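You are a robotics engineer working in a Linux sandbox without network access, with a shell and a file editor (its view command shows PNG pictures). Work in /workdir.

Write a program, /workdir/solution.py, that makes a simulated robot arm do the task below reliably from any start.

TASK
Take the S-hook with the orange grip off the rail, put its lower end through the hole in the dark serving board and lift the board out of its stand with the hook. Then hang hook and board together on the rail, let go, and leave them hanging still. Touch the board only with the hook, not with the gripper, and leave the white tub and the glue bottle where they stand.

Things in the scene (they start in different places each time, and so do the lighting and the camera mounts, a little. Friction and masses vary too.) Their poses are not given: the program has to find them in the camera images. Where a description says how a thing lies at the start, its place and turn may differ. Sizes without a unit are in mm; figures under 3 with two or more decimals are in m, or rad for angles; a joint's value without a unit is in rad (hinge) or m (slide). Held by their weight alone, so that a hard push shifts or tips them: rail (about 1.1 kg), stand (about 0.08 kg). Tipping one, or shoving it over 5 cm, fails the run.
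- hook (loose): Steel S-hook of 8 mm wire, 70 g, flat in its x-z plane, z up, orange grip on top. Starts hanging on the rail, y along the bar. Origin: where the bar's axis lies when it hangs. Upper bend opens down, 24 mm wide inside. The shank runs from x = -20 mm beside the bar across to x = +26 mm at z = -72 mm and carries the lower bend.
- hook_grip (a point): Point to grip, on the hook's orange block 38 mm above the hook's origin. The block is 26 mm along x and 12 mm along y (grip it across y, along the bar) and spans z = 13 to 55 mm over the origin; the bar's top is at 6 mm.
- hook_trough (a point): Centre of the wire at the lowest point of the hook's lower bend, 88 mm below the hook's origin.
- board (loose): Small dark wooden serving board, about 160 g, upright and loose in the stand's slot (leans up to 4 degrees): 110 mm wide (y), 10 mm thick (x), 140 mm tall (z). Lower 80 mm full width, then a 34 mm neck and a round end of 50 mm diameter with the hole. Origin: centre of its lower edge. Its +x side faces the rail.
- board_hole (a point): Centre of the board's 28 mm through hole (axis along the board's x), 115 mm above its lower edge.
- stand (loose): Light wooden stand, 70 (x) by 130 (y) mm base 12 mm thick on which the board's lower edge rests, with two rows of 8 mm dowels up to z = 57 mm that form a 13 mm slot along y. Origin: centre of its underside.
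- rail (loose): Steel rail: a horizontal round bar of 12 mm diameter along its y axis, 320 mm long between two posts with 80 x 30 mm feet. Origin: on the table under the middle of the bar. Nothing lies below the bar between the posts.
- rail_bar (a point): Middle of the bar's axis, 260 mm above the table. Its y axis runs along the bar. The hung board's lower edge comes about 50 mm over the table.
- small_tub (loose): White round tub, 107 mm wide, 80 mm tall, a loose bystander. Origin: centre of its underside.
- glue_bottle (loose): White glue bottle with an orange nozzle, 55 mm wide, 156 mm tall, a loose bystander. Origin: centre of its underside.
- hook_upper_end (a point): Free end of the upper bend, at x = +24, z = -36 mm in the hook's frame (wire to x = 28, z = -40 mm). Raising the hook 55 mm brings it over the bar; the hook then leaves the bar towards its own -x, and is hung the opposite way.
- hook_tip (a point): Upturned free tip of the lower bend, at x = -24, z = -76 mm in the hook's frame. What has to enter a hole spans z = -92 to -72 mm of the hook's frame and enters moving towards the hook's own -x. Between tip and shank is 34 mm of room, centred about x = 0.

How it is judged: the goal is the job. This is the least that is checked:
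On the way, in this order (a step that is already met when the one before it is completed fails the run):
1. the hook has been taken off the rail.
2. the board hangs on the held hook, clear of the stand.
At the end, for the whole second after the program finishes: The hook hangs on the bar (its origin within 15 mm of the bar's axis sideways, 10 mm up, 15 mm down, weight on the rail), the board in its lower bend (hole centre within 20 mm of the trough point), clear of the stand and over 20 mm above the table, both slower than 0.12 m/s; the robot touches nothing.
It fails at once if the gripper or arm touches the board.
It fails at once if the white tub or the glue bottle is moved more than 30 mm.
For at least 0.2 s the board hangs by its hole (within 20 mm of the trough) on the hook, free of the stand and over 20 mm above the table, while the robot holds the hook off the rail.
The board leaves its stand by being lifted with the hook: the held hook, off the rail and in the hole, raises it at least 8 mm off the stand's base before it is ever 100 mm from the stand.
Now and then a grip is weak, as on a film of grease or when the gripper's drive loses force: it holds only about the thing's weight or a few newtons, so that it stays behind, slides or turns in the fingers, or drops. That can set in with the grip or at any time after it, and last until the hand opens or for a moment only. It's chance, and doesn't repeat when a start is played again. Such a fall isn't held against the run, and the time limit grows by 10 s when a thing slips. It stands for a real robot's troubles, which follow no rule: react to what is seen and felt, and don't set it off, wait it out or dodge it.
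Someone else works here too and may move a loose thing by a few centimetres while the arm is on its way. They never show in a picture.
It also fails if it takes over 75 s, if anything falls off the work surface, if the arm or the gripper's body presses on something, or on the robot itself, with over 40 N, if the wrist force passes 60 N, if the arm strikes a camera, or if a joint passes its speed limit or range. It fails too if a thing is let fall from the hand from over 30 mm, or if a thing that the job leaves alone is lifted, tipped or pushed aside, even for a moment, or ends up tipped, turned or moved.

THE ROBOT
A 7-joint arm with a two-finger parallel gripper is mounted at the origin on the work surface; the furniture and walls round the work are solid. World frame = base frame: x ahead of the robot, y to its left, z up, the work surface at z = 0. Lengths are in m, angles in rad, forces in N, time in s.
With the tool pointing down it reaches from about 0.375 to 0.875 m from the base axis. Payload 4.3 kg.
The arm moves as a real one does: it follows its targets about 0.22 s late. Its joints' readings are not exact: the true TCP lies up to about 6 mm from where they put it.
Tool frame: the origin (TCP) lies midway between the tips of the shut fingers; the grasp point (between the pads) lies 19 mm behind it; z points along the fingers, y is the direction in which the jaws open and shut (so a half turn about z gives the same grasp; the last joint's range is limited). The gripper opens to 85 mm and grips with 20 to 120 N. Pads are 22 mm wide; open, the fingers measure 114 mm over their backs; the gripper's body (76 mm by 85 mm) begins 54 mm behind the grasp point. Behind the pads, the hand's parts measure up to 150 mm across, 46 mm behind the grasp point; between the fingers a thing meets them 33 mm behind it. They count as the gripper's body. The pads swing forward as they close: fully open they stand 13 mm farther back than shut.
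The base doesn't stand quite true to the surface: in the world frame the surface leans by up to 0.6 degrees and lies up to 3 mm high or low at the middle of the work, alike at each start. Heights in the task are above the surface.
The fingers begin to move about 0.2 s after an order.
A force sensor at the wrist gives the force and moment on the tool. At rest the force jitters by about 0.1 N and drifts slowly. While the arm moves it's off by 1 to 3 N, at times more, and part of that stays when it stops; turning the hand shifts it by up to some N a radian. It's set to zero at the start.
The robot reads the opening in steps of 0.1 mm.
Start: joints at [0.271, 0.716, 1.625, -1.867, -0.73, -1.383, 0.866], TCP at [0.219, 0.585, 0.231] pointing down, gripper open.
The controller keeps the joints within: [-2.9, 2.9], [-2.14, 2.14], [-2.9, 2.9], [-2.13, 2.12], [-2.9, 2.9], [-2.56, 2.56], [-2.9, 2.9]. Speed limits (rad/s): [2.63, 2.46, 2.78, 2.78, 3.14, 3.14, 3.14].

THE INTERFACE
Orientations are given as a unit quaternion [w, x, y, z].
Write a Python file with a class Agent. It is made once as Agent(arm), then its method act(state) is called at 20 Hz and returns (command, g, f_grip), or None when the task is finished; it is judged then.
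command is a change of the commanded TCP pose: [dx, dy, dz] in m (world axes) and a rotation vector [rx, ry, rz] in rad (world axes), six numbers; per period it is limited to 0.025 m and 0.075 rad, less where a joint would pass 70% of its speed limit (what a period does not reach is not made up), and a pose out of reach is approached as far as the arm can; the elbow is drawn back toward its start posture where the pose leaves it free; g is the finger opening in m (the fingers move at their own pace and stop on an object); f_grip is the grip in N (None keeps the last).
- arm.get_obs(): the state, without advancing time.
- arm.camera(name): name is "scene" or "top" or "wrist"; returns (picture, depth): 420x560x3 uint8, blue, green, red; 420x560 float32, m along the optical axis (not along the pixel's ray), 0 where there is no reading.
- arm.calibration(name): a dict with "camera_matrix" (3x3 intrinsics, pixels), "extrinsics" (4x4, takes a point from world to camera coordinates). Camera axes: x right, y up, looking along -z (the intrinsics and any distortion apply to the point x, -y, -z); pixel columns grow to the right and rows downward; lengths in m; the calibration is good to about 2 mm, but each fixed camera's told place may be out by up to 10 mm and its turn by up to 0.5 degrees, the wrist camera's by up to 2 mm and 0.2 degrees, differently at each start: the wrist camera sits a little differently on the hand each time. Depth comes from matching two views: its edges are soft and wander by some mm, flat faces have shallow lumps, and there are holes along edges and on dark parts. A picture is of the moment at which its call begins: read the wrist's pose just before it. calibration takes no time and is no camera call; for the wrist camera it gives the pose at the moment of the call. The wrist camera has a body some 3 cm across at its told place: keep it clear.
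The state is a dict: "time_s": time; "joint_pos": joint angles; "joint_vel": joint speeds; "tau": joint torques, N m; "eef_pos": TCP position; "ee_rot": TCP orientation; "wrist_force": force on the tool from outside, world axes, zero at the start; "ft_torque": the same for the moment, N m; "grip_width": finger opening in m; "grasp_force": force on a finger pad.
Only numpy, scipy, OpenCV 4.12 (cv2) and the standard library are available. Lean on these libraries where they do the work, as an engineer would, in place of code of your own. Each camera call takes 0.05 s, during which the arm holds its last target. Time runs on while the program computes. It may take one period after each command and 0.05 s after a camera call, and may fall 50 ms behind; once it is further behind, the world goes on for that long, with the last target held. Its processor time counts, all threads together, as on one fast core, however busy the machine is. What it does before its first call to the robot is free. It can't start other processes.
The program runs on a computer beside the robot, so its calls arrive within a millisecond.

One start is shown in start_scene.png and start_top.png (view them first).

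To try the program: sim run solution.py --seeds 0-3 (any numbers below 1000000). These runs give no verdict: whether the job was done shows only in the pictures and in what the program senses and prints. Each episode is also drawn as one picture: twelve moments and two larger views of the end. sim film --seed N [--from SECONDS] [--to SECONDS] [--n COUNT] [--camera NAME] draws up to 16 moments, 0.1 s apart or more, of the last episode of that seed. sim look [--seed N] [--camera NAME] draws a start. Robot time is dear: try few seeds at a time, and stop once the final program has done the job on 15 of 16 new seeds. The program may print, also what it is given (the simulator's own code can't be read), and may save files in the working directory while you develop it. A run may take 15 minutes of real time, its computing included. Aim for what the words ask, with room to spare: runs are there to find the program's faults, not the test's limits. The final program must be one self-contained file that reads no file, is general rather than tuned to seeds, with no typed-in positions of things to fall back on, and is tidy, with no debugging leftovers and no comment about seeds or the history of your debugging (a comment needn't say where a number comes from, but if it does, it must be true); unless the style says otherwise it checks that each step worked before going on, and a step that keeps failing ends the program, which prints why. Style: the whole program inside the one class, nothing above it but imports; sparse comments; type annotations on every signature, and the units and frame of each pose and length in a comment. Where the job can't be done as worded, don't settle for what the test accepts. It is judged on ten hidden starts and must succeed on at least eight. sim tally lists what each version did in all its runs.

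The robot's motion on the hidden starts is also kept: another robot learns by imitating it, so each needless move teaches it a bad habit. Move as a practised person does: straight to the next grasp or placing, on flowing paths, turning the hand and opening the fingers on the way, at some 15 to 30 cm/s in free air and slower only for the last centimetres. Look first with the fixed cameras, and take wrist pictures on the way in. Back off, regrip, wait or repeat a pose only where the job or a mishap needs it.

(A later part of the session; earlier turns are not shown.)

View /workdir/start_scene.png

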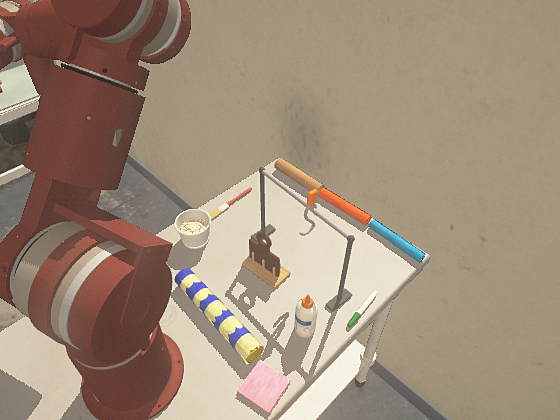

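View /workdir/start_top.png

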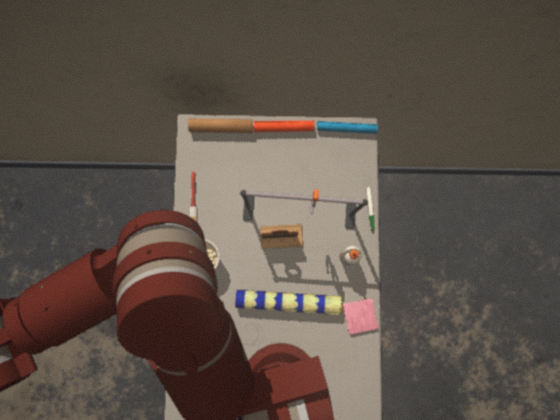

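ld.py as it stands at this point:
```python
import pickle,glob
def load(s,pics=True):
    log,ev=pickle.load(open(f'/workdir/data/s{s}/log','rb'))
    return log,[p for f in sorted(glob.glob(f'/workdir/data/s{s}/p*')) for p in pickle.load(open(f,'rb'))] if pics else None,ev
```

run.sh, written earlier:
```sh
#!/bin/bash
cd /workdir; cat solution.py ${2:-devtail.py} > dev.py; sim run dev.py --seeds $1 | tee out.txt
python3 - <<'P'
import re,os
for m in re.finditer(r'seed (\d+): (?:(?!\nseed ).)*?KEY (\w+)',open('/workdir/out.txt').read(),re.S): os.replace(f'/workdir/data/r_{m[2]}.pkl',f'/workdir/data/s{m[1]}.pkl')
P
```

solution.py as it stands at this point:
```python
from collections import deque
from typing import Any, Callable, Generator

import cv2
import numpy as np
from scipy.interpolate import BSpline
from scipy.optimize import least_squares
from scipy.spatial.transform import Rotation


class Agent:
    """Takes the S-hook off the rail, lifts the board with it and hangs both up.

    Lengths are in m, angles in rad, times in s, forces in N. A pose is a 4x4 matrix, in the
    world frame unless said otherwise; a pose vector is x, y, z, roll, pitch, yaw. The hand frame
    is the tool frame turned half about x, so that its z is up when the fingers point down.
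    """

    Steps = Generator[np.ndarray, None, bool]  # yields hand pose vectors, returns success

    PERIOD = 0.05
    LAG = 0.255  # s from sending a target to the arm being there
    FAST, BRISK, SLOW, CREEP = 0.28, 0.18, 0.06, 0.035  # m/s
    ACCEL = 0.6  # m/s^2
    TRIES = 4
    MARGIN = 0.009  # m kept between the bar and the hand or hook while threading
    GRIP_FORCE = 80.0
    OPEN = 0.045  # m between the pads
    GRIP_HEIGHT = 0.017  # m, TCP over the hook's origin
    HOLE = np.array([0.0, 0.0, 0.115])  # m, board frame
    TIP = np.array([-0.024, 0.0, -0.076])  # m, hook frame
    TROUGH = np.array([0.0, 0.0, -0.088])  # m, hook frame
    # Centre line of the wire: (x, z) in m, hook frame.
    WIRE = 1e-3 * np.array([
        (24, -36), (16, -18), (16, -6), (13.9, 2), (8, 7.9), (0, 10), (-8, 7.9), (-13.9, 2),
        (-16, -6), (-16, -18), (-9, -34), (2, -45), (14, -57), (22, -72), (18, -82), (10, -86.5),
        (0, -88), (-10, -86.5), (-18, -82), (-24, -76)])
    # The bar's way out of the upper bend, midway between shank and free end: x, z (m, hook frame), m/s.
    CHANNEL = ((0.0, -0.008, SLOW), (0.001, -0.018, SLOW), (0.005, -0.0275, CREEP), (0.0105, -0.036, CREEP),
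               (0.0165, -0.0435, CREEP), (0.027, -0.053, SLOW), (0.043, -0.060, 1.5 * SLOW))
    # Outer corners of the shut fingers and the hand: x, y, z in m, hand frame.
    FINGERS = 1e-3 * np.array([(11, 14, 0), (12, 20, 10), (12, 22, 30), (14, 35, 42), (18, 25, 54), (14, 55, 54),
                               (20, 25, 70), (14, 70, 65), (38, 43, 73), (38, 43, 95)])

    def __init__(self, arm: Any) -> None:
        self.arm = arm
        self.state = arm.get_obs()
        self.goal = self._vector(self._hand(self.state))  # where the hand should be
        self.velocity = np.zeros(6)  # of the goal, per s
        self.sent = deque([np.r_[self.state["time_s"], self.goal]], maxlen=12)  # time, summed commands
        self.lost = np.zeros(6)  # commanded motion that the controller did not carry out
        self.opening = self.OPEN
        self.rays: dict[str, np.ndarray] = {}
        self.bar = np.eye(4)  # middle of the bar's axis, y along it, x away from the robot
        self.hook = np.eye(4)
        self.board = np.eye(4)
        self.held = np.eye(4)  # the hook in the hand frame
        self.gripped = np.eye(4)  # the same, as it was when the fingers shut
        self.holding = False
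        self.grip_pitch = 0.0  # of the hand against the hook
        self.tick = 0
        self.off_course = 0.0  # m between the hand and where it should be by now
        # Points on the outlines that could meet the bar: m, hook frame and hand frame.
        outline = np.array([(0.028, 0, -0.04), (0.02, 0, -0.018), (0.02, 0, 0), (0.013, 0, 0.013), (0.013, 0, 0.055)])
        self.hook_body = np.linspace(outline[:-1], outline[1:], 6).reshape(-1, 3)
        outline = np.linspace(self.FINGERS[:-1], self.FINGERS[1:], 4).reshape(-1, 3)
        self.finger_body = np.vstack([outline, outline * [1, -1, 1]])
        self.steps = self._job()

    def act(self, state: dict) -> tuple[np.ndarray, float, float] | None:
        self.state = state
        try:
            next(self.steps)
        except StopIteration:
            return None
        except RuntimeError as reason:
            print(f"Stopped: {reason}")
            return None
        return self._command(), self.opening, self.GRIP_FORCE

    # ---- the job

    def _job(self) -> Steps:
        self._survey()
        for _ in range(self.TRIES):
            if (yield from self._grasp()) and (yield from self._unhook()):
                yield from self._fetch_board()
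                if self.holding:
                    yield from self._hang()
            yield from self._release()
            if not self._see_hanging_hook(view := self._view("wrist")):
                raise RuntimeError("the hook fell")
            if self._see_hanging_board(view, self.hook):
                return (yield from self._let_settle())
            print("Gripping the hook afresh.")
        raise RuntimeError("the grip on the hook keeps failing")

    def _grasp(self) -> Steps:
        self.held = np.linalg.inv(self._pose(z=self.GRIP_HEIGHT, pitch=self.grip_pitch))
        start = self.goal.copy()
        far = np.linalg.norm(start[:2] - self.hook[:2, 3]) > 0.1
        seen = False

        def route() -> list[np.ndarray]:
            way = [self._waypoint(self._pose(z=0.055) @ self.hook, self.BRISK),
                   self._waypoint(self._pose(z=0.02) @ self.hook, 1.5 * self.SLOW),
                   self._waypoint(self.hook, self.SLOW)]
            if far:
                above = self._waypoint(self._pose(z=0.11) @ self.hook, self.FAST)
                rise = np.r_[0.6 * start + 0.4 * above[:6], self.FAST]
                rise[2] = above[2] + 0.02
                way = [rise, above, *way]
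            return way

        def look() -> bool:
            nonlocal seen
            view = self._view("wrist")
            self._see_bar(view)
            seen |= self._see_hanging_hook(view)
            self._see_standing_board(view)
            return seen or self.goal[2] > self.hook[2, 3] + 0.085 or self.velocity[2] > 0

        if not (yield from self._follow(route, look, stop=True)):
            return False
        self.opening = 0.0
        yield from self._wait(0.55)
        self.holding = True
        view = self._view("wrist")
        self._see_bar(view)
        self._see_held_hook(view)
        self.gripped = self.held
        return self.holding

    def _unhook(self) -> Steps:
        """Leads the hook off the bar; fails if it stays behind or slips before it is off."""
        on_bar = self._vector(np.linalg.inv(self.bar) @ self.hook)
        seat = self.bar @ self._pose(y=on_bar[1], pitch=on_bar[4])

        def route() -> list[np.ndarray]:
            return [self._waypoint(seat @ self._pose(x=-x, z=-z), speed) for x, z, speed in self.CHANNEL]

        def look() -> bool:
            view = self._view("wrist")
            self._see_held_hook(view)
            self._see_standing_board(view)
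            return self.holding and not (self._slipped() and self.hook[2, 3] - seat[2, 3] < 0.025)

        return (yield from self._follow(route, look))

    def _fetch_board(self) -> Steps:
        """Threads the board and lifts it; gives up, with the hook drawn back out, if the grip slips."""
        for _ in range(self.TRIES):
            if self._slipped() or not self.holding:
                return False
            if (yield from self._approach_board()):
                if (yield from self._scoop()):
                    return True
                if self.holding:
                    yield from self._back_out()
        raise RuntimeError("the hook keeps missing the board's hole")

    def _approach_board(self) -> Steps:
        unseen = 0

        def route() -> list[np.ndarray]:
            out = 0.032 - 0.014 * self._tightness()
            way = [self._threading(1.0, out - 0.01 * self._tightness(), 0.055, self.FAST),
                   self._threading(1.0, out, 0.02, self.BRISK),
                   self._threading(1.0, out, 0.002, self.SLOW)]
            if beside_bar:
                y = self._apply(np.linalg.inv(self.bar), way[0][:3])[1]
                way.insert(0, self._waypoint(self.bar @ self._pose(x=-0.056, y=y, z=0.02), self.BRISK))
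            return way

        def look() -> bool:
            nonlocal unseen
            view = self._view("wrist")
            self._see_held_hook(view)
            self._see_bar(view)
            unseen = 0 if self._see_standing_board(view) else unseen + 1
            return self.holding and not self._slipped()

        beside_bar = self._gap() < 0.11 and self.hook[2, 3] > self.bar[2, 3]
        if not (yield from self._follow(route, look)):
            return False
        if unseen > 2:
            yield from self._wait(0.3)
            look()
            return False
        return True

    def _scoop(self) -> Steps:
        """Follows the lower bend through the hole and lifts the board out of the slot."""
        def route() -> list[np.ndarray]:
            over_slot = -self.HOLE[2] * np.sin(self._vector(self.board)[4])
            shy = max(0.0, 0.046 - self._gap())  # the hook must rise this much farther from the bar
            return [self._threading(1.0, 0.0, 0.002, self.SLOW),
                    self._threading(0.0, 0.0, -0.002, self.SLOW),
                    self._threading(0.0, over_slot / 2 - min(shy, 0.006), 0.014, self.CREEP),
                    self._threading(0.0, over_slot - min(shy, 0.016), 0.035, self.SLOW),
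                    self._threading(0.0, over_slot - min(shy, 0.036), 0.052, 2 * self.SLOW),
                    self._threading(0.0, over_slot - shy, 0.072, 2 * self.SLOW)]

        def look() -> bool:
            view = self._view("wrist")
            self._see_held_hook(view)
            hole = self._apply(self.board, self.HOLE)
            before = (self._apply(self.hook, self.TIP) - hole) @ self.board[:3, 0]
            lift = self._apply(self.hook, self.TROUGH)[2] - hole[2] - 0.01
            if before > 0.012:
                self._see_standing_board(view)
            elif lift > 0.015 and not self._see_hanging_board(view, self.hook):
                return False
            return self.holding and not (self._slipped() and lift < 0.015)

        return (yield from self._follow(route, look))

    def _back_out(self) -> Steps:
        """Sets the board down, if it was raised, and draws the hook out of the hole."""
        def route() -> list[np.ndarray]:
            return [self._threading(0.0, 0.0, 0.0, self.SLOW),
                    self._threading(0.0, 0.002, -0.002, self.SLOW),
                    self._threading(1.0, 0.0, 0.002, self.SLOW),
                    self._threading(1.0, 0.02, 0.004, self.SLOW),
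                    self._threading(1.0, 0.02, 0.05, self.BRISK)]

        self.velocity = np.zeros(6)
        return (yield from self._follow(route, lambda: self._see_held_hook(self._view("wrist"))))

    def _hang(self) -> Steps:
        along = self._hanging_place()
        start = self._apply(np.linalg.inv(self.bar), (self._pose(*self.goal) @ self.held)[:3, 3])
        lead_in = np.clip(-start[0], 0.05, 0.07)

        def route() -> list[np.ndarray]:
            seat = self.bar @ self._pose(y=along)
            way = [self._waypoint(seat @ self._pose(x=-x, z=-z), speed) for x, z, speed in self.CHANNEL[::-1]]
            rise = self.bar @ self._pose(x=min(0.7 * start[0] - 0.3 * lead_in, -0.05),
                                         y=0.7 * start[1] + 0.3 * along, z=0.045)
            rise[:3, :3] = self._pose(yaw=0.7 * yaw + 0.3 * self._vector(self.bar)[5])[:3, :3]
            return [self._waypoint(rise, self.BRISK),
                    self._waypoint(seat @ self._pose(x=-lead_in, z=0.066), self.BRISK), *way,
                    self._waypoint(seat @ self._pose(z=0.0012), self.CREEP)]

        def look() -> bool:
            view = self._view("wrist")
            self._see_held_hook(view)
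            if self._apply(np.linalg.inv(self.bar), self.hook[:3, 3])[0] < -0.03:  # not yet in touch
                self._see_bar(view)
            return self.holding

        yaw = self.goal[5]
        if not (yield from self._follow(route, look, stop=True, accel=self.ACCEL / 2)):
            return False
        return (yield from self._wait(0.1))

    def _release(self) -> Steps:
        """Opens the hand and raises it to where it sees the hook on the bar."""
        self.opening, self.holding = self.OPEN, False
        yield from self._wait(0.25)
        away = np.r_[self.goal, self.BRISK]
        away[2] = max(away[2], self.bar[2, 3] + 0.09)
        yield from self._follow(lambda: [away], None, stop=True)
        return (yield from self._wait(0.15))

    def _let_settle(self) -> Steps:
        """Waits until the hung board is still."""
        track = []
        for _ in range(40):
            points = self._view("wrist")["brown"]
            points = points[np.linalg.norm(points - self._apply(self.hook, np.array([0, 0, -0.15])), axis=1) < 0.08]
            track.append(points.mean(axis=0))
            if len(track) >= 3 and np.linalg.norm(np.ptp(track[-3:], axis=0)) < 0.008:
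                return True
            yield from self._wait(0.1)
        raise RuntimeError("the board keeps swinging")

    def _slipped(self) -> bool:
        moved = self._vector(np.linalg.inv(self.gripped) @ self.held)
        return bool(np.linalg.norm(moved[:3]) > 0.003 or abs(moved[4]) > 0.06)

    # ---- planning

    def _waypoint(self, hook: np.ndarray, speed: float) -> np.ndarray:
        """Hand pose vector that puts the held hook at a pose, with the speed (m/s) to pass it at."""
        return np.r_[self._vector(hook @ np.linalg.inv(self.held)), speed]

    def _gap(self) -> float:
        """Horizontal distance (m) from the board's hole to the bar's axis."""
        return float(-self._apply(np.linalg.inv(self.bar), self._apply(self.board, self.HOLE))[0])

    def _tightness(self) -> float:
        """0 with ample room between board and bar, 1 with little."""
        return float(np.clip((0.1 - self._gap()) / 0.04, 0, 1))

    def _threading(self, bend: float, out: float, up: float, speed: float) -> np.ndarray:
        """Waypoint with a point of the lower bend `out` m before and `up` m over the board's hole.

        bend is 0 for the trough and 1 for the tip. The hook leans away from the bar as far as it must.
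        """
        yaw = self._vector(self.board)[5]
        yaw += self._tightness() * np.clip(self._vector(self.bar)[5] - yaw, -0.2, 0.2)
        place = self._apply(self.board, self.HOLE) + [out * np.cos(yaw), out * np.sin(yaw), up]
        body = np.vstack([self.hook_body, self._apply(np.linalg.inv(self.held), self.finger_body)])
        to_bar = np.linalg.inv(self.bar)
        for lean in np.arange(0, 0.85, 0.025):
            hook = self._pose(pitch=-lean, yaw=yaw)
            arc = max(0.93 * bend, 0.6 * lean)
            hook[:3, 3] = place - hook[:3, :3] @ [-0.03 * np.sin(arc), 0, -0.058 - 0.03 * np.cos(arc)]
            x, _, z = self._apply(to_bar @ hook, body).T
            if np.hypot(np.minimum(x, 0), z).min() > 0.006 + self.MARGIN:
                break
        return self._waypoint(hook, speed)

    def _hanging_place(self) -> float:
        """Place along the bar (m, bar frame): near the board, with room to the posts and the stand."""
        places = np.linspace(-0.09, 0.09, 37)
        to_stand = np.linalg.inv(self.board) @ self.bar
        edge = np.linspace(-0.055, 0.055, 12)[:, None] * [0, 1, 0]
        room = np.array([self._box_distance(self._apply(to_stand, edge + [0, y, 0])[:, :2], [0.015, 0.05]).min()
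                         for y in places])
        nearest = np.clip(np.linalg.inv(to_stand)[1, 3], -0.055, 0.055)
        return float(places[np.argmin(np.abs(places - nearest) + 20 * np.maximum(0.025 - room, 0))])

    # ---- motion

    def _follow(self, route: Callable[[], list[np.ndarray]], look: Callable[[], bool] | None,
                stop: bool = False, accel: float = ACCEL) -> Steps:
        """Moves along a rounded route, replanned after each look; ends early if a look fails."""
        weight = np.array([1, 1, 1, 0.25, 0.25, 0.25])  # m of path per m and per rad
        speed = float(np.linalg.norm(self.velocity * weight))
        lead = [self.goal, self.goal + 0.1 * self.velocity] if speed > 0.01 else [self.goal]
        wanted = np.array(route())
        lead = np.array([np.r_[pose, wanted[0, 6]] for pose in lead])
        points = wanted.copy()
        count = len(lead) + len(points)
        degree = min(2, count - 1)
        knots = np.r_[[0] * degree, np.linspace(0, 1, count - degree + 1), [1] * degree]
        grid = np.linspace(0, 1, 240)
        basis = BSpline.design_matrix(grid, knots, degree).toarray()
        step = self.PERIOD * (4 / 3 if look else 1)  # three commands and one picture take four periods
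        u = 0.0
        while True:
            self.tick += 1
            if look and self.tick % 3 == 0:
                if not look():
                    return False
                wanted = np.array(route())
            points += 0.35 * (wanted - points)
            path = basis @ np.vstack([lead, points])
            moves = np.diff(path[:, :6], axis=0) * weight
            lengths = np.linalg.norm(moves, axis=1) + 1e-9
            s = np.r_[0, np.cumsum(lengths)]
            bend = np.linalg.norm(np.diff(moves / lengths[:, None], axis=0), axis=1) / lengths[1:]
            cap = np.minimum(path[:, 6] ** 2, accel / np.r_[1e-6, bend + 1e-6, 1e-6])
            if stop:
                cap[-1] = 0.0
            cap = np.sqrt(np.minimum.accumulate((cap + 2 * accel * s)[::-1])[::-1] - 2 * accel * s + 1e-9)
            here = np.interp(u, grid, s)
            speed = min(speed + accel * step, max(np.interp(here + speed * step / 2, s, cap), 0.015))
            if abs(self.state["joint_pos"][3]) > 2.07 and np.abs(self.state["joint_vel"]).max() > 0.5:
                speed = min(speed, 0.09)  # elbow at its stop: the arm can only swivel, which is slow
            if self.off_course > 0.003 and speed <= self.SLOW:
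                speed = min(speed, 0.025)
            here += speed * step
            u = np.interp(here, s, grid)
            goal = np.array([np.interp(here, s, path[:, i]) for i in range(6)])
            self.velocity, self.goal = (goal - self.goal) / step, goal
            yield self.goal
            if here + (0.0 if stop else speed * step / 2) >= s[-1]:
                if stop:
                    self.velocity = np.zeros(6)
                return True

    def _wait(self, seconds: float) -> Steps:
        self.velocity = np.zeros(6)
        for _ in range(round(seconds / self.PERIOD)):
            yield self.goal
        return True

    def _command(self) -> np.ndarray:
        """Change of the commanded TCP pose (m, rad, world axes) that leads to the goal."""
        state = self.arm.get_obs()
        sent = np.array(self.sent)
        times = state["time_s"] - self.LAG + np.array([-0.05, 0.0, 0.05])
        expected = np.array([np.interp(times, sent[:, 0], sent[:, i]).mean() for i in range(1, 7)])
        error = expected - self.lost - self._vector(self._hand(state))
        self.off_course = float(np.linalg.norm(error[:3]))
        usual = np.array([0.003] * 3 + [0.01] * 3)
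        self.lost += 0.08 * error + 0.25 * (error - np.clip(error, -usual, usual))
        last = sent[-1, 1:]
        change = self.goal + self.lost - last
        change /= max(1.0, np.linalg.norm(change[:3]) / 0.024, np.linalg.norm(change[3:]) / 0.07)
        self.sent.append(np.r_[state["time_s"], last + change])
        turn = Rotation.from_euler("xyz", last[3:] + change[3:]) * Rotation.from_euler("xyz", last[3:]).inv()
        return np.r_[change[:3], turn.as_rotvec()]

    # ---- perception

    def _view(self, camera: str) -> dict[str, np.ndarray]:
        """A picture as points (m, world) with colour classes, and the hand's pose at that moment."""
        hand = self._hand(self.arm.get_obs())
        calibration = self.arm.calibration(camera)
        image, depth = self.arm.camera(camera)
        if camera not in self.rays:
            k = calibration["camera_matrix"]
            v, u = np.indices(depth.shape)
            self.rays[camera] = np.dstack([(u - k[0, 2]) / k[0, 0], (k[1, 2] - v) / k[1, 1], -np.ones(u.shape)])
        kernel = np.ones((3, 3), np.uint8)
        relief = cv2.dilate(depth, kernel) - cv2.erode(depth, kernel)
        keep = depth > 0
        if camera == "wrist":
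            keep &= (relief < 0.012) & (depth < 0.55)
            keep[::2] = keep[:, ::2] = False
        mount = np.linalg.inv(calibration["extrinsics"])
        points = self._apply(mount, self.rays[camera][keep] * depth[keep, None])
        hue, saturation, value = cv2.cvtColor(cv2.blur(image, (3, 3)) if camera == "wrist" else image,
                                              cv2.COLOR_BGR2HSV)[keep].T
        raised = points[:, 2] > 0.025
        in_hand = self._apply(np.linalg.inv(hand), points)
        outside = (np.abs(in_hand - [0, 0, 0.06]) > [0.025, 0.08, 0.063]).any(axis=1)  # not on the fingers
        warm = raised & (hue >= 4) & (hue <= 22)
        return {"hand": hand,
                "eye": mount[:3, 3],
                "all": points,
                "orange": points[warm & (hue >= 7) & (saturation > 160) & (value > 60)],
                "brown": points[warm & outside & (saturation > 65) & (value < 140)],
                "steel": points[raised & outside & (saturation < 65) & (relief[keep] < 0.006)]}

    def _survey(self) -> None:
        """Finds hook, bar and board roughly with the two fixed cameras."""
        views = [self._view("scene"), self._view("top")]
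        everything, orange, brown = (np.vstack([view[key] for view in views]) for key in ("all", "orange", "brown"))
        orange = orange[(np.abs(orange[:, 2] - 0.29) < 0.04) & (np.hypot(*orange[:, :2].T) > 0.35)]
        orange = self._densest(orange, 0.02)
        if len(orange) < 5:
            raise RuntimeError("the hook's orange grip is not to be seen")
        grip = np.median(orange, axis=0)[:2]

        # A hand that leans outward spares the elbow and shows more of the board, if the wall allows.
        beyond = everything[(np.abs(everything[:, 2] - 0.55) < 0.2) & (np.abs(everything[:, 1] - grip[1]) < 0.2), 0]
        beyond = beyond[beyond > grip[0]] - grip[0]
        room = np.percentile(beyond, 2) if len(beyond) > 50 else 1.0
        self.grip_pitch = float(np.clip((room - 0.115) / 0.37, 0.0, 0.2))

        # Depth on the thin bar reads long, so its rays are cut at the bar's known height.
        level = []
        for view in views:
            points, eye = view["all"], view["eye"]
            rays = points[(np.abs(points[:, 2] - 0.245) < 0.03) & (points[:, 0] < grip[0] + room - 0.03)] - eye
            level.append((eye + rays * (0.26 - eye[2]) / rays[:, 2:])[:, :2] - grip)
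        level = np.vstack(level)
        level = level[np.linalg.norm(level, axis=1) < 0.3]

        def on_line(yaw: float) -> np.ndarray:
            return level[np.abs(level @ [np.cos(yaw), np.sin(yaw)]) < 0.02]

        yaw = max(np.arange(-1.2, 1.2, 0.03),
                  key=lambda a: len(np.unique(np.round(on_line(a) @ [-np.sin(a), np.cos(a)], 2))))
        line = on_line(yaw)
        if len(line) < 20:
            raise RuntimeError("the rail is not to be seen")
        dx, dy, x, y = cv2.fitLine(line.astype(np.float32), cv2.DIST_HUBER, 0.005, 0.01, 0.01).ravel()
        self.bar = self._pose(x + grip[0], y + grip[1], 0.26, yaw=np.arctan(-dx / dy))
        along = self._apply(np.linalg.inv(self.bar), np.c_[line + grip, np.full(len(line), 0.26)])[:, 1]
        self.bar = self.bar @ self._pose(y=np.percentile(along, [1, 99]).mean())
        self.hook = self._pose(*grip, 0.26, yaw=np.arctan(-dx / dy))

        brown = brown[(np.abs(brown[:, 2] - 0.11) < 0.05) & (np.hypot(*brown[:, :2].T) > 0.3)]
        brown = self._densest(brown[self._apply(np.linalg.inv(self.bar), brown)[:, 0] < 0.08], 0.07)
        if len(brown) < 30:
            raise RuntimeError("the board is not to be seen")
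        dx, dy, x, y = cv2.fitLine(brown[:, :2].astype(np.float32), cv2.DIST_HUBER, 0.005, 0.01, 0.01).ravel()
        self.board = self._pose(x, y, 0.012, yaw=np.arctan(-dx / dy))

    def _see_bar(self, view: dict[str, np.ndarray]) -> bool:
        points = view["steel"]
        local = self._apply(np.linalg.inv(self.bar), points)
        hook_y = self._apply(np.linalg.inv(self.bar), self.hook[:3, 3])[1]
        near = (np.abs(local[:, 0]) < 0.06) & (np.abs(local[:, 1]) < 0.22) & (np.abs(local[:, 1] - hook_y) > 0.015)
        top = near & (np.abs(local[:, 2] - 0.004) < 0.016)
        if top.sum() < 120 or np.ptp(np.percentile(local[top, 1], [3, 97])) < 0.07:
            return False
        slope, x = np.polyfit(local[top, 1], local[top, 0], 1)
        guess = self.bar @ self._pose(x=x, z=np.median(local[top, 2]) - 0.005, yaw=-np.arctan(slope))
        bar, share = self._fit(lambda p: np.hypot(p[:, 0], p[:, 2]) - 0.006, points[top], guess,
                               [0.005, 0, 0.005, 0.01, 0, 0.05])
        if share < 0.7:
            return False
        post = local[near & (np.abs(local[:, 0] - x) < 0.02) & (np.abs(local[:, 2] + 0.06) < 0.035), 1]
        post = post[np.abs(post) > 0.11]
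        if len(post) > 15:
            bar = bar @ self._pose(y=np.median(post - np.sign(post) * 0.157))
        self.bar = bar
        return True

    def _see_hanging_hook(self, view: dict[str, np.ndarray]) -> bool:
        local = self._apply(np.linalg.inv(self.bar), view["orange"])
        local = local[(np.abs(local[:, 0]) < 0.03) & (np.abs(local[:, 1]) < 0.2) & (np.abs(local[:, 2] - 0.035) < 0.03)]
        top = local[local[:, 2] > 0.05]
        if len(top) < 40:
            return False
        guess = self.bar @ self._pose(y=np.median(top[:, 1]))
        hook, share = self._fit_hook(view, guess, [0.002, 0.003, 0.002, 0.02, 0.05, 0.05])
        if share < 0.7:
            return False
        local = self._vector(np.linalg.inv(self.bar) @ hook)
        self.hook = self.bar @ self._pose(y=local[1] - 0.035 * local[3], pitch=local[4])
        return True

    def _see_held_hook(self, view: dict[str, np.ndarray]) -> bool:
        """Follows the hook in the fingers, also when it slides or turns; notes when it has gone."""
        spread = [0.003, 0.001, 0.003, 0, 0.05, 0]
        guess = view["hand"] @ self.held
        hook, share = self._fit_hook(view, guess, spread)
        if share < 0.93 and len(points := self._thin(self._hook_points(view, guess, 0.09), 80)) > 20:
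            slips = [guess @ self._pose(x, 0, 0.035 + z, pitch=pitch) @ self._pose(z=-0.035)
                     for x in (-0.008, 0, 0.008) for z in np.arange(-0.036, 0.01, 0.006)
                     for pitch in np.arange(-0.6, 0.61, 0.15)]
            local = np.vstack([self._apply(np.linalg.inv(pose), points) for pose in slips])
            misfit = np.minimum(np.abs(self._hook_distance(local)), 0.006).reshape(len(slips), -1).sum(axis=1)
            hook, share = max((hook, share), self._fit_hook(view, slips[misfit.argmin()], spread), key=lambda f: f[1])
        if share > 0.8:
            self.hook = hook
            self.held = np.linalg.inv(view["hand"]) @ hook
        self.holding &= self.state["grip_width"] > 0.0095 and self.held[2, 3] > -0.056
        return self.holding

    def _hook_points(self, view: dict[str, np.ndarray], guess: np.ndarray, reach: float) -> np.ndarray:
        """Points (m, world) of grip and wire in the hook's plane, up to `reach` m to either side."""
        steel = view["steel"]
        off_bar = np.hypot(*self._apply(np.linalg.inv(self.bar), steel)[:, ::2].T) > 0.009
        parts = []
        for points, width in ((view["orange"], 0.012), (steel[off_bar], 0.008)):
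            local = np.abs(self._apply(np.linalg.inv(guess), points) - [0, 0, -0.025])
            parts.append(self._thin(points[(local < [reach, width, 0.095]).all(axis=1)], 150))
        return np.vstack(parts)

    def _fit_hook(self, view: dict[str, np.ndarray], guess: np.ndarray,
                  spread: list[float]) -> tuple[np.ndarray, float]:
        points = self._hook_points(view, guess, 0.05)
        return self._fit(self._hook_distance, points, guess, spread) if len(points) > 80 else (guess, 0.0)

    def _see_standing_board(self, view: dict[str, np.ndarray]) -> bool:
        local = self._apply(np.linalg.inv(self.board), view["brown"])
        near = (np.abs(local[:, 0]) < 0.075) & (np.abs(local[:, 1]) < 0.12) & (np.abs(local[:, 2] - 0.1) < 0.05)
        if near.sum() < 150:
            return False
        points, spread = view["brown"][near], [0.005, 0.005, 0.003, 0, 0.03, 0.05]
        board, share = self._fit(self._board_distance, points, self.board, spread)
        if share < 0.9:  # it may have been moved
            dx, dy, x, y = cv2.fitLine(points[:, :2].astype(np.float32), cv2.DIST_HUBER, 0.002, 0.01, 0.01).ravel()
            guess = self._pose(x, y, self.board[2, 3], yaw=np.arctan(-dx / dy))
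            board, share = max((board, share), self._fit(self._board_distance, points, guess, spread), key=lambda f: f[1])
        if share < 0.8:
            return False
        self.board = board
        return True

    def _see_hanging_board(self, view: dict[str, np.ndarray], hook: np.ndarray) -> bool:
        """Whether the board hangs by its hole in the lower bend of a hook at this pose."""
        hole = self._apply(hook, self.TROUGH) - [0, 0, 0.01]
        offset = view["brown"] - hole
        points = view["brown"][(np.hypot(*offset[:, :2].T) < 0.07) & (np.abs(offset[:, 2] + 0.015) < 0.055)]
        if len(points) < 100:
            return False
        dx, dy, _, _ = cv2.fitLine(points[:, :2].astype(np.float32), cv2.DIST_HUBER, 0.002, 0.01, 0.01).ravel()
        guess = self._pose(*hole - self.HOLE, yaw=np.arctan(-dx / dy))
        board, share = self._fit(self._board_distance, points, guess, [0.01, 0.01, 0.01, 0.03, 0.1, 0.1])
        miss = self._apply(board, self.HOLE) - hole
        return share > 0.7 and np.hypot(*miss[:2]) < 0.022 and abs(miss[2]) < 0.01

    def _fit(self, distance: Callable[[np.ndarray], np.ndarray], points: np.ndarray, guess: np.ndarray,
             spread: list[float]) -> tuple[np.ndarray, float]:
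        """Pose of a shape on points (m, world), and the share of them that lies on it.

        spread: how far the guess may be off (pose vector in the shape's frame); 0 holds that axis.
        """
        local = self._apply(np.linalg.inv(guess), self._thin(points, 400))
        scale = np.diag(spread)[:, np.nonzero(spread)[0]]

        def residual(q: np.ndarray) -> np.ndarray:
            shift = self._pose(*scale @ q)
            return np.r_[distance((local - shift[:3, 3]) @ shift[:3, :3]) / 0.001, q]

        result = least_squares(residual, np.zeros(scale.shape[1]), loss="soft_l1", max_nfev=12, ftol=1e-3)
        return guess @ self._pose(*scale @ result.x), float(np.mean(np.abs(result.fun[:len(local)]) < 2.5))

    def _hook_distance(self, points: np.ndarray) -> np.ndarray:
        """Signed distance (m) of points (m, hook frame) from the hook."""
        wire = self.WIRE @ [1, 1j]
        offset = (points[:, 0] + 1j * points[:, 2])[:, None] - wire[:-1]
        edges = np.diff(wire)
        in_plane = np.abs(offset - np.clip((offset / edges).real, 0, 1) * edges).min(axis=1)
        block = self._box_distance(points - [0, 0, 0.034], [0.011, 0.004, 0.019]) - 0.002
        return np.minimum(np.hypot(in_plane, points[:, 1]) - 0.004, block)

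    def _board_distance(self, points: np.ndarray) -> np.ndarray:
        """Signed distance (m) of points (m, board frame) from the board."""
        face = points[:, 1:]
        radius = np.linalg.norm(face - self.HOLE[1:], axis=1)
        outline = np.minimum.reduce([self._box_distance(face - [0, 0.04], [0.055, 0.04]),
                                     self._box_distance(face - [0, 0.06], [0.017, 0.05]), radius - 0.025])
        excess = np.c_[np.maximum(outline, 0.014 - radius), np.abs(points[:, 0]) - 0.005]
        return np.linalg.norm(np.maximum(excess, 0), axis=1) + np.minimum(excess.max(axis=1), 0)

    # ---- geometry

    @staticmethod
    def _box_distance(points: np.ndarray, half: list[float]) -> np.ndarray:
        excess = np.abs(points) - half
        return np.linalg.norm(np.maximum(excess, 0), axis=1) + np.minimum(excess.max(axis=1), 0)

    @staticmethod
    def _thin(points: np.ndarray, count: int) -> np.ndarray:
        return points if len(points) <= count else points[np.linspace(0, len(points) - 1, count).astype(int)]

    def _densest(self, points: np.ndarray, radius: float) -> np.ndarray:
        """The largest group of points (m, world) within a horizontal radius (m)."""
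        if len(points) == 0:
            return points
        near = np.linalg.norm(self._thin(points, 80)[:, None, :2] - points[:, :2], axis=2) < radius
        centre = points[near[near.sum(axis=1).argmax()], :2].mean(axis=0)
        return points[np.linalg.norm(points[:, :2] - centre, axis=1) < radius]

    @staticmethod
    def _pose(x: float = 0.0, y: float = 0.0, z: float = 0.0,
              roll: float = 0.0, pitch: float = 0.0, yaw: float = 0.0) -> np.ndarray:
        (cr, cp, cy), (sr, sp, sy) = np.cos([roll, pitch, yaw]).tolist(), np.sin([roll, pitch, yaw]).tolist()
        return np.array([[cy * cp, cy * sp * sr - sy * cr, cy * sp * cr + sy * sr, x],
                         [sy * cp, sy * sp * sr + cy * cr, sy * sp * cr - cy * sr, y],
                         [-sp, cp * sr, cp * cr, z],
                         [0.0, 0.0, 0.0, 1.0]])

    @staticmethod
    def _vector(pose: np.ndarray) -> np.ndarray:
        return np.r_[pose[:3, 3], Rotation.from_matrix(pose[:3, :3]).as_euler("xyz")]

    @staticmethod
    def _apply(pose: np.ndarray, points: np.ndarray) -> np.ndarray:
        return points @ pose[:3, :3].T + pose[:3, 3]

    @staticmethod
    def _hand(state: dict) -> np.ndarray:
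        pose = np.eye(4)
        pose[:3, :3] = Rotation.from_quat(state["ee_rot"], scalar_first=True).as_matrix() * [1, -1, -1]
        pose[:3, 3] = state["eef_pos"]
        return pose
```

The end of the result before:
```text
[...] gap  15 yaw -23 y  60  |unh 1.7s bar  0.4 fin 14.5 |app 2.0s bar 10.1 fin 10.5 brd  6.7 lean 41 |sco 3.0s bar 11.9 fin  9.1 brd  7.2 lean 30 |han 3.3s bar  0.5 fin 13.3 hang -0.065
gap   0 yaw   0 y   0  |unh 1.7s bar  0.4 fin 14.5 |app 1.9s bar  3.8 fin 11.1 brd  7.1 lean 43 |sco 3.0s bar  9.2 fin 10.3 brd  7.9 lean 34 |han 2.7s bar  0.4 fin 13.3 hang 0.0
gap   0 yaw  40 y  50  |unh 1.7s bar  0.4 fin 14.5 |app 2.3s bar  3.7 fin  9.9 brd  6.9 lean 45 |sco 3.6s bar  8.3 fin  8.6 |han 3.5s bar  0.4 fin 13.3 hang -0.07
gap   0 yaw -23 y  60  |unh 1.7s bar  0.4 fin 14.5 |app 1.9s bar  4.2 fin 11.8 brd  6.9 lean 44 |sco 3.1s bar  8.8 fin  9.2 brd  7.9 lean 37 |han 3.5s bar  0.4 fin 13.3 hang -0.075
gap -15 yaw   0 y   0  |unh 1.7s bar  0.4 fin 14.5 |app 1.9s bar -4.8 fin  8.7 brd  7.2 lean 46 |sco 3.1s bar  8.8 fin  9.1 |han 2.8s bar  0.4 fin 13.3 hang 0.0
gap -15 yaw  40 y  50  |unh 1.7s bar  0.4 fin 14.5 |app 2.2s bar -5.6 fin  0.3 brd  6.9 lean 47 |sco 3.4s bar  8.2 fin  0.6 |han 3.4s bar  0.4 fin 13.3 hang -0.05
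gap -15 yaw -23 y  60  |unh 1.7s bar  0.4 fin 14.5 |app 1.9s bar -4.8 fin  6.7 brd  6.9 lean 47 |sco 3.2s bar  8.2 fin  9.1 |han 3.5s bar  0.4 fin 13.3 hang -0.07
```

```bash
cd /workdir; python3 - <<'E'
s=open('solution.py').read()
s=s.replace('''            return [self._threading(1.0, 0.0, 0.002, self.SLOW),
                    self._threading(0.0, 0.0, -0.002, self.SLOW),
                    self._threading(0.0, over_slot / 2''','''            return [self._threading(1.0, 0.008, 0.001, self.SLOW),
                    self._threading(1.0, -0.003, 0.004, self.SLOW),
                    self._threading(0.0, 0.0, -0.001, self.SLOW),
                    self._threading(0.0, over_slot / 2''')
s=s.replace("out - 0.01 * self._tightness(), 0.055, self.FAST)","out - 0.012 * self._tightness(), 0.055 - 0.008 * self._tightness(), self.FAST)")
s=s.replace('''        room = np.array([self._box_distance(self._apply(to_stand, edge + [0, y, 0])[:, :2], [0.015, 0.05]).min()
                         for y in places])
''','''        room = np.array([self._box_distance(self._apply(to_stand, edge + [0, y, 0])[:, :2], [0.015, 0.05])
                         for y in places])
''').replace("20 * np.maximum(0.025 - room, 0))])","10 * np.maximum(0.02 - room, 0).sum(axis=1))])")
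open('solution.py','w').write(s)
E
python3 geo.py | awk 'NR%3!=2'; cat > sm.py <<'E'
import sys,numpy as np
from ld import load
from solution import Agent as A
np.set_printoptions(precision=1,suppress=True,linewidth=250,floatmode='fixed')
a=A.__new__(A)
w=np.linspace(A.WIRE[:-1],A.WIRE[1:],5).reshape(-1,2);w=np.c_[w[:,0],0*w[:,0],w[:,1]]
bar=np.linspace(-.2,.2,201)[:,None]*[0,1,0]
for sd in sys.argv[1:]:
    log,_,ev=load(sd,False);seg=[]
    for l in log:
        ph=l['ph'].replace('_follow','').replace('_wait','').replace('_fetch_board/','').strip('/_')
        if not seg or seg[-1][0]!=ph:seg.append([ph,l['s']['time_s']])
    H=[A._hand(l['s'])@l['held'] for l in log];t=np.array([l['s']['time_s'] for l in log]);ph=[l['ph'] for l in log]
    def thr(name):
        c=[a._hook_distance(A._apply(np.linalg.inv(h)@l['bar'],bar)).min()-0.006 for h,l,p in zip(H,log,ph) if name in p and A._apply(np.linalg.inv(l['bar']),h[:3,3])[2]>0.01]
        return min(c)*1e3 if c else 99
    sc=[(h,l) for h,l,p in zip(H,log,ph) if 'scoop' in p and A._apply(h,A.TROUGH)[2]<A._apply(l['board'],A.HOLE)[2]]
    cw=min([a._board_distance(A._apply(np.linalg.inv(l['board'])@h,w)).min()-0.004 for h,l in sc] or [9])
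    tips=[(A._apply(h,A.TIP)-A._apply(l['board'],A.HOLE))@l['board'][:3,:3] for h,l in sc]
    tip=min(tips,key=lambda q:abs(q[0]-0.005))*1e3 if tips else None
    l=sc[0][1] if sc else log[-1];gap=-A._apply(np.linalg.inv(l['bar']),A._apply(l['board'],A.HOLE))[0]
    hl=[A._vector(l['held']) for l in log if any(k in l['ph'] for k in('unhook','fetch','hang'))];d=np.ptp(hl,axis=0) if hl else np.zeros(6)
    gf=[l['s']['grasp_force'] for l in log if any(k in l['ph'] for k in('unhook','fetch','hang'))] or [0]
    print(f"s{sd} T{t[-1]:.1f} gap{gap*1e3:.0f} bx{l['board'][0,3]:.2f} out{thr('unhook'):.1f} in{thr('hang'):.1f} hole{cw*1e3:.1f} tip{tip} slip{d[[0,2]]*1e3}{np.degrees(d[4]):.1f} gf{min(gf):.0f} lost{np.abs(log[-1]['lost'][:3]).max()*1e3:.0f} cpu{max(l['cpu'] for l in log[1:])*1e3:.0f} gaps{(np.diff(t)[1:]>0.11).sum()} |",' '.join(f'{p[:5]}@{x:.1f}' for p,x in seg))
E
./run.sh 0-2,26,14; python3 sm.py 0 1 2 26 14
```

```text
gap 250 yaw   0 y   0  |unh 1.7s bar  0.4 fin 14.5 |app 1.2s bar 19.1 fin 76.8 brd 23.0 lean  0 |sco 2.1s bar175.8 fin139.2 brd  4.9 lean  0 |han 3.5s bar  0.4 fin 13.3 hang 0.0
gap 250 yaw -23 y  60  |unh 1.7s bar  0.4 fin 14.5 |app 1.4s bar 18.5 fin 76.7 brd 23.0 lean  0 |sco 2.1s bar179.7 fin131.0 brd  4.9 lean  0 |han 3.6s bar  0.5 fin 13.3 hang 0.055
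gap 150 yaw   0 y   0  |unh 1.7s bar  0.4 fin 14.5 |app 0.9s bar 17.4 fin 44.3 brd 23.0 lean  0 |sco 2.1s bar 76.0 fin 43.3 brd  4.9 lean  0 |han 2.9s bar  0.4 fin 13.3 hang 0.0
gap 150 yaw -23 y  60  |unh 1.7s bar  0.4 fin 14.5 |app 1.1s bar 17.0 fin 38.1 brd 23.0 lean  0 |sco 2.1s bar 79.6 fin 36.5 brd  4.9 lean  0 |han 3.2s bar  0.5 fin 13.3 hang 0.055
gap 110 yaw   0 y   0  |unh 1.7s bar  0.4 fin 14.5 |app 0.9s bar 16.4 fin 20.9 brd 23.0 lean  0 |sco 2.1s bar 36.1 fin 16.5 brd  4.9 lean  0 |han 2.7s bar  0.4 fin 13.3 hang 0.0
gap 110 yaw -23 y  60  |unh 1.7s bar  0.4 fin 14.5 |app 1.4s bar 16.3 fin 12.8 brd 23.0 lean  0 |sco 2.1s bar 39.9 fin 12.2 brd  4.9 lean  0 |han 3.1s bar  0.4 fin 13.3 hang 0.055
gap  90 yaw   0 y   0  |unh 1.7s bar  0.4 fin 14.5 |app 0.9s bar 16.4 fin 11.1 brd 19.2 lean  1 |sco 2.0s bar 23.2 fin 11.3 brd  4.9 lean  2 |han 2.7s bar  0.4 fin 13.3 hang 0.0
gap  90 yaw -23 y  60  |unh 1.7s bar  0.4 fin 14.5 |app 1.4s bar 16.3 fin 10.8 brd 18.9 lean  4 |sco 2.1s bar 31.2 fin 11.2 brd  4.9 lean  5 |han 3.1s bar  0.5 fin 13.3 hang 0.055
gap  70 yaw   0 y   0  |unh 1.7s bar  0.4 fin 14.5 |app 1.0s bar 12.9 fin 10.2 brd 10.5 lean  6 |sco 2.1s bar 19.1 fin  9.5 brd  4.9 lean  6 |han 2.6s bar  0.4 fin 13.3 hang 0.0
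gap  70 yaw -23 y  60  |unh 1.7s bar  0.4 fin 14.5 |app 1.3s bar 14.1 fin 10.4 brd  9.9 lean  9 |sco 2.2s bar 25.6 fin  9.9 brd  4.8 lean  9 |han 3.0s bar  0.4 fin 13.3 hang 0.055
gap  50 yaw   0 y   0  |unh 1.7s bar  0.4 fin 14.5 |app 1.1s bar 12.0 fin 11.2 brd  6.5 lean 13 |sco 2.2s bar 17.5 fin 10.1 brd  4.9 lean 13 |han 2.5s bar  0.4 fin 13.3 hang 0.0
gap  50 yaw -23 y  60  |unh 1.7s bar  0.4 fin 14.5 |app 1.1s bar 12.8 fin  9.7 brd  5.5 lean 14 |sco 2.3s bar 18.7 fin  8.3 brd  4.7 lean 14 |han 2.9s bar  0.4 fin 13.3 hang 0.03
gap  30 yaw   0 y   0  |unh 1.7s bar  0.4 fin 14.5 |app 1.4s bar  9.2 fin 11.6 brd  5.8 lean 24 |sco 2.7s bar 13.8 fin  9.7 brd  5.3 lean 21 |han 3.1s bar  0.4 fin 13.3 hang -0.09
gap  30 yaw -23 y  60  |unh 1.7s bar  0.4 fin 14.5 |app 1.5s bar  9.7 fin  9.1 brd  5.5 lean 25 |sco 2.7s bar 13.9 fin  8.3 brd  5.4 lean 22 |han 3.1s bar  0.4 fin 13.3 hang -0.015
gap  15 yaw   0 y   0  |unh 1.7s bar  0.4 fin 14.5 |app 1.7s bar  8.9 fin  9.4 brd  5.8 lean 34 |sco 2.8s bar 11.6 fin  8.2 brd  5.9 lean 27 |han 3.1s bar  0.4 fin 13.3 hang -0.09
gap  15 yaw -23 y  60  |unh 1.7s bar  0.4 fin 14.5 |app 1.7s bar  9.3 fin 10.2 brd  5.5 lean 35 |sco 3.0s bar 11.9 fin  8.9 brd  5.9 lean 30 |han 3.3s bar  0.4 fin 13.3 hang -0.05
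gap   0 yaw   0 y   0  |unh 1.7s bar  0.4 fin 14.5 |app 1.9s bar  8.8 fin 11.1 brd  5.8 lean 43 |sco 3.0s bar  9.1 fin 10.1 |han 3.1s bar  0.4 fin 13.3 hang -0.09
gap   0 yaw -23 y  60  |unh 1.7s bar  0.4 fin 14.5 |app 1.9s bar  9.3 fin 11.8 brd  5.6 lean 44 |sco 3.1s bar  8.8 fin  9.9 |han 3.4s bar  0.4 fin 13.3 hang -0.07
gap -15 yaw   0 y   0  |unh 1.7s bar  0.4 fin 14.5 |app 1.9s bar  0.6 fin  9.7 brd  5.8 lean 46 |sco 3.1s bar  8.8 fin  9.1 |han 3.2s bar  0.4 fin 13.3 hang -0.09
gap -15 yaw -23 y  60  |unh 1.7s bar  0.4 fin 14.5 |app 1.9s bar  0.6 fin  9.1 brd  5.5 lean 47 |sco 3.2s bar  8.2 fin  8.9 |han 3.4s bar  0.4 fin 13.3 hang -0.065
seed 0: ran (18.2 s, 0.05 s of it while the program computed)
  peaks (forces smoothed over 0.04 s; joint_speed as a share of its limit): {'wrist_N': 2.62, 'joint_speed': 0.29}
  printed:
    KEY 13b7f394
seed 1: ran (15.75 s)
  peaks (forces smoothed over 0.04 s; joint_speed as a share of its limit): {'wrist_N': 23.33, 'joint_speed': 0.32}
  printed:
    KEY 14b2f2a9
seed 2: ran (16.83 s, 0.08 s of it while the program computed)
  peaks (forces smoothed over 0.04 s; joint_speed as a share of its limit): {'wrist_N': 3.19, 'joint_speed': 0.22}
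  printed:
    KEY 147c3ab5
seed 26: stopped at 7.97 s: the force at the wrist passed 60 N (7.97 s, 0.06 s of it while the program computed)
  peaks (forces smoothed over 0.04 s; joint_speed as a share of its limit): {'wrist_N': 73.33, 'joint_speed': 0.54}
seed 14: ran (16.55 s)
  peaks (forces smoothed over 0.04 s; joint_speed as a share of its limit): {'wrist_N': 12.54, 'joint_speed': 0.5}
  printed:
    KEY 1430f44e
seed 0 drawn, picture: /workdir/pics/film_15_0.png
seed 1 drawn, picture: /workdir/pics/film_15_1.png
seed 2 drawn, picture: /workdir/pics/film_15_2.png
seed 14 drawn, picture: /workdir/pics/film_15_14.png
seed 26 drawn, picture: /workdir/pics/film_15_26.png
5 run
s0 T16.9 gap166 bx0.41 out-0.9 in0.8 hole4.2 tip[ 6.6 -1.4  0.0] slip[0.2 0.3]0.5 gf78 lost0 cpu102 gaps2 | grasp@0.0 unhoo@4.6 appro@6.3 scoop@7.3 hang@9.6 relea@12.6 let_s@13.7 @16.9
s1 T14.4 gap168 bx0.49 out-0.7 in0.7 hole3.8 tip[ 5.6 -0.2  0.8] slip[0.2 0.3]0.3 gf78 lost0 cpu91 gaps1 | grasp@0.0 unhoo@4.7 appro@6.6 scoop@7.5 hang@9.8 relea@12.8 let_s@13.9 @14.4
s2 T15.5 gap114 bx0.54 out-0.6 in0.7 hole4.4 tip[ 4.9 -0.9  2.0] slip[0.5 0.4]0.8 gf78 lost0 cpu109 gaps1 | grasp@0.0 unhoo@4.8 appro@6.7 scoop@7.7 hang@9.9 relea@12.8 let_s@13.9 @15.5
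Traceback (most recent call last):
  File "/workdir/sm.py", line 9, in <module>
    log,_,ev=load(sd,False);seg=[]
             ~~~~^^^^^^^^^^
  File "/workdir/ld.py", line 3, in load
    log,ev=pickle.load(open(f'/workdir/data/s{s}/log','rb'))
                       ~~~~^^^^^^^^^^^^^^^^^^^^^^^^^^^^^^^^
FileNotFoundError: [Errno 2] No such file or directory: '/workdir/data/s26/log'
```

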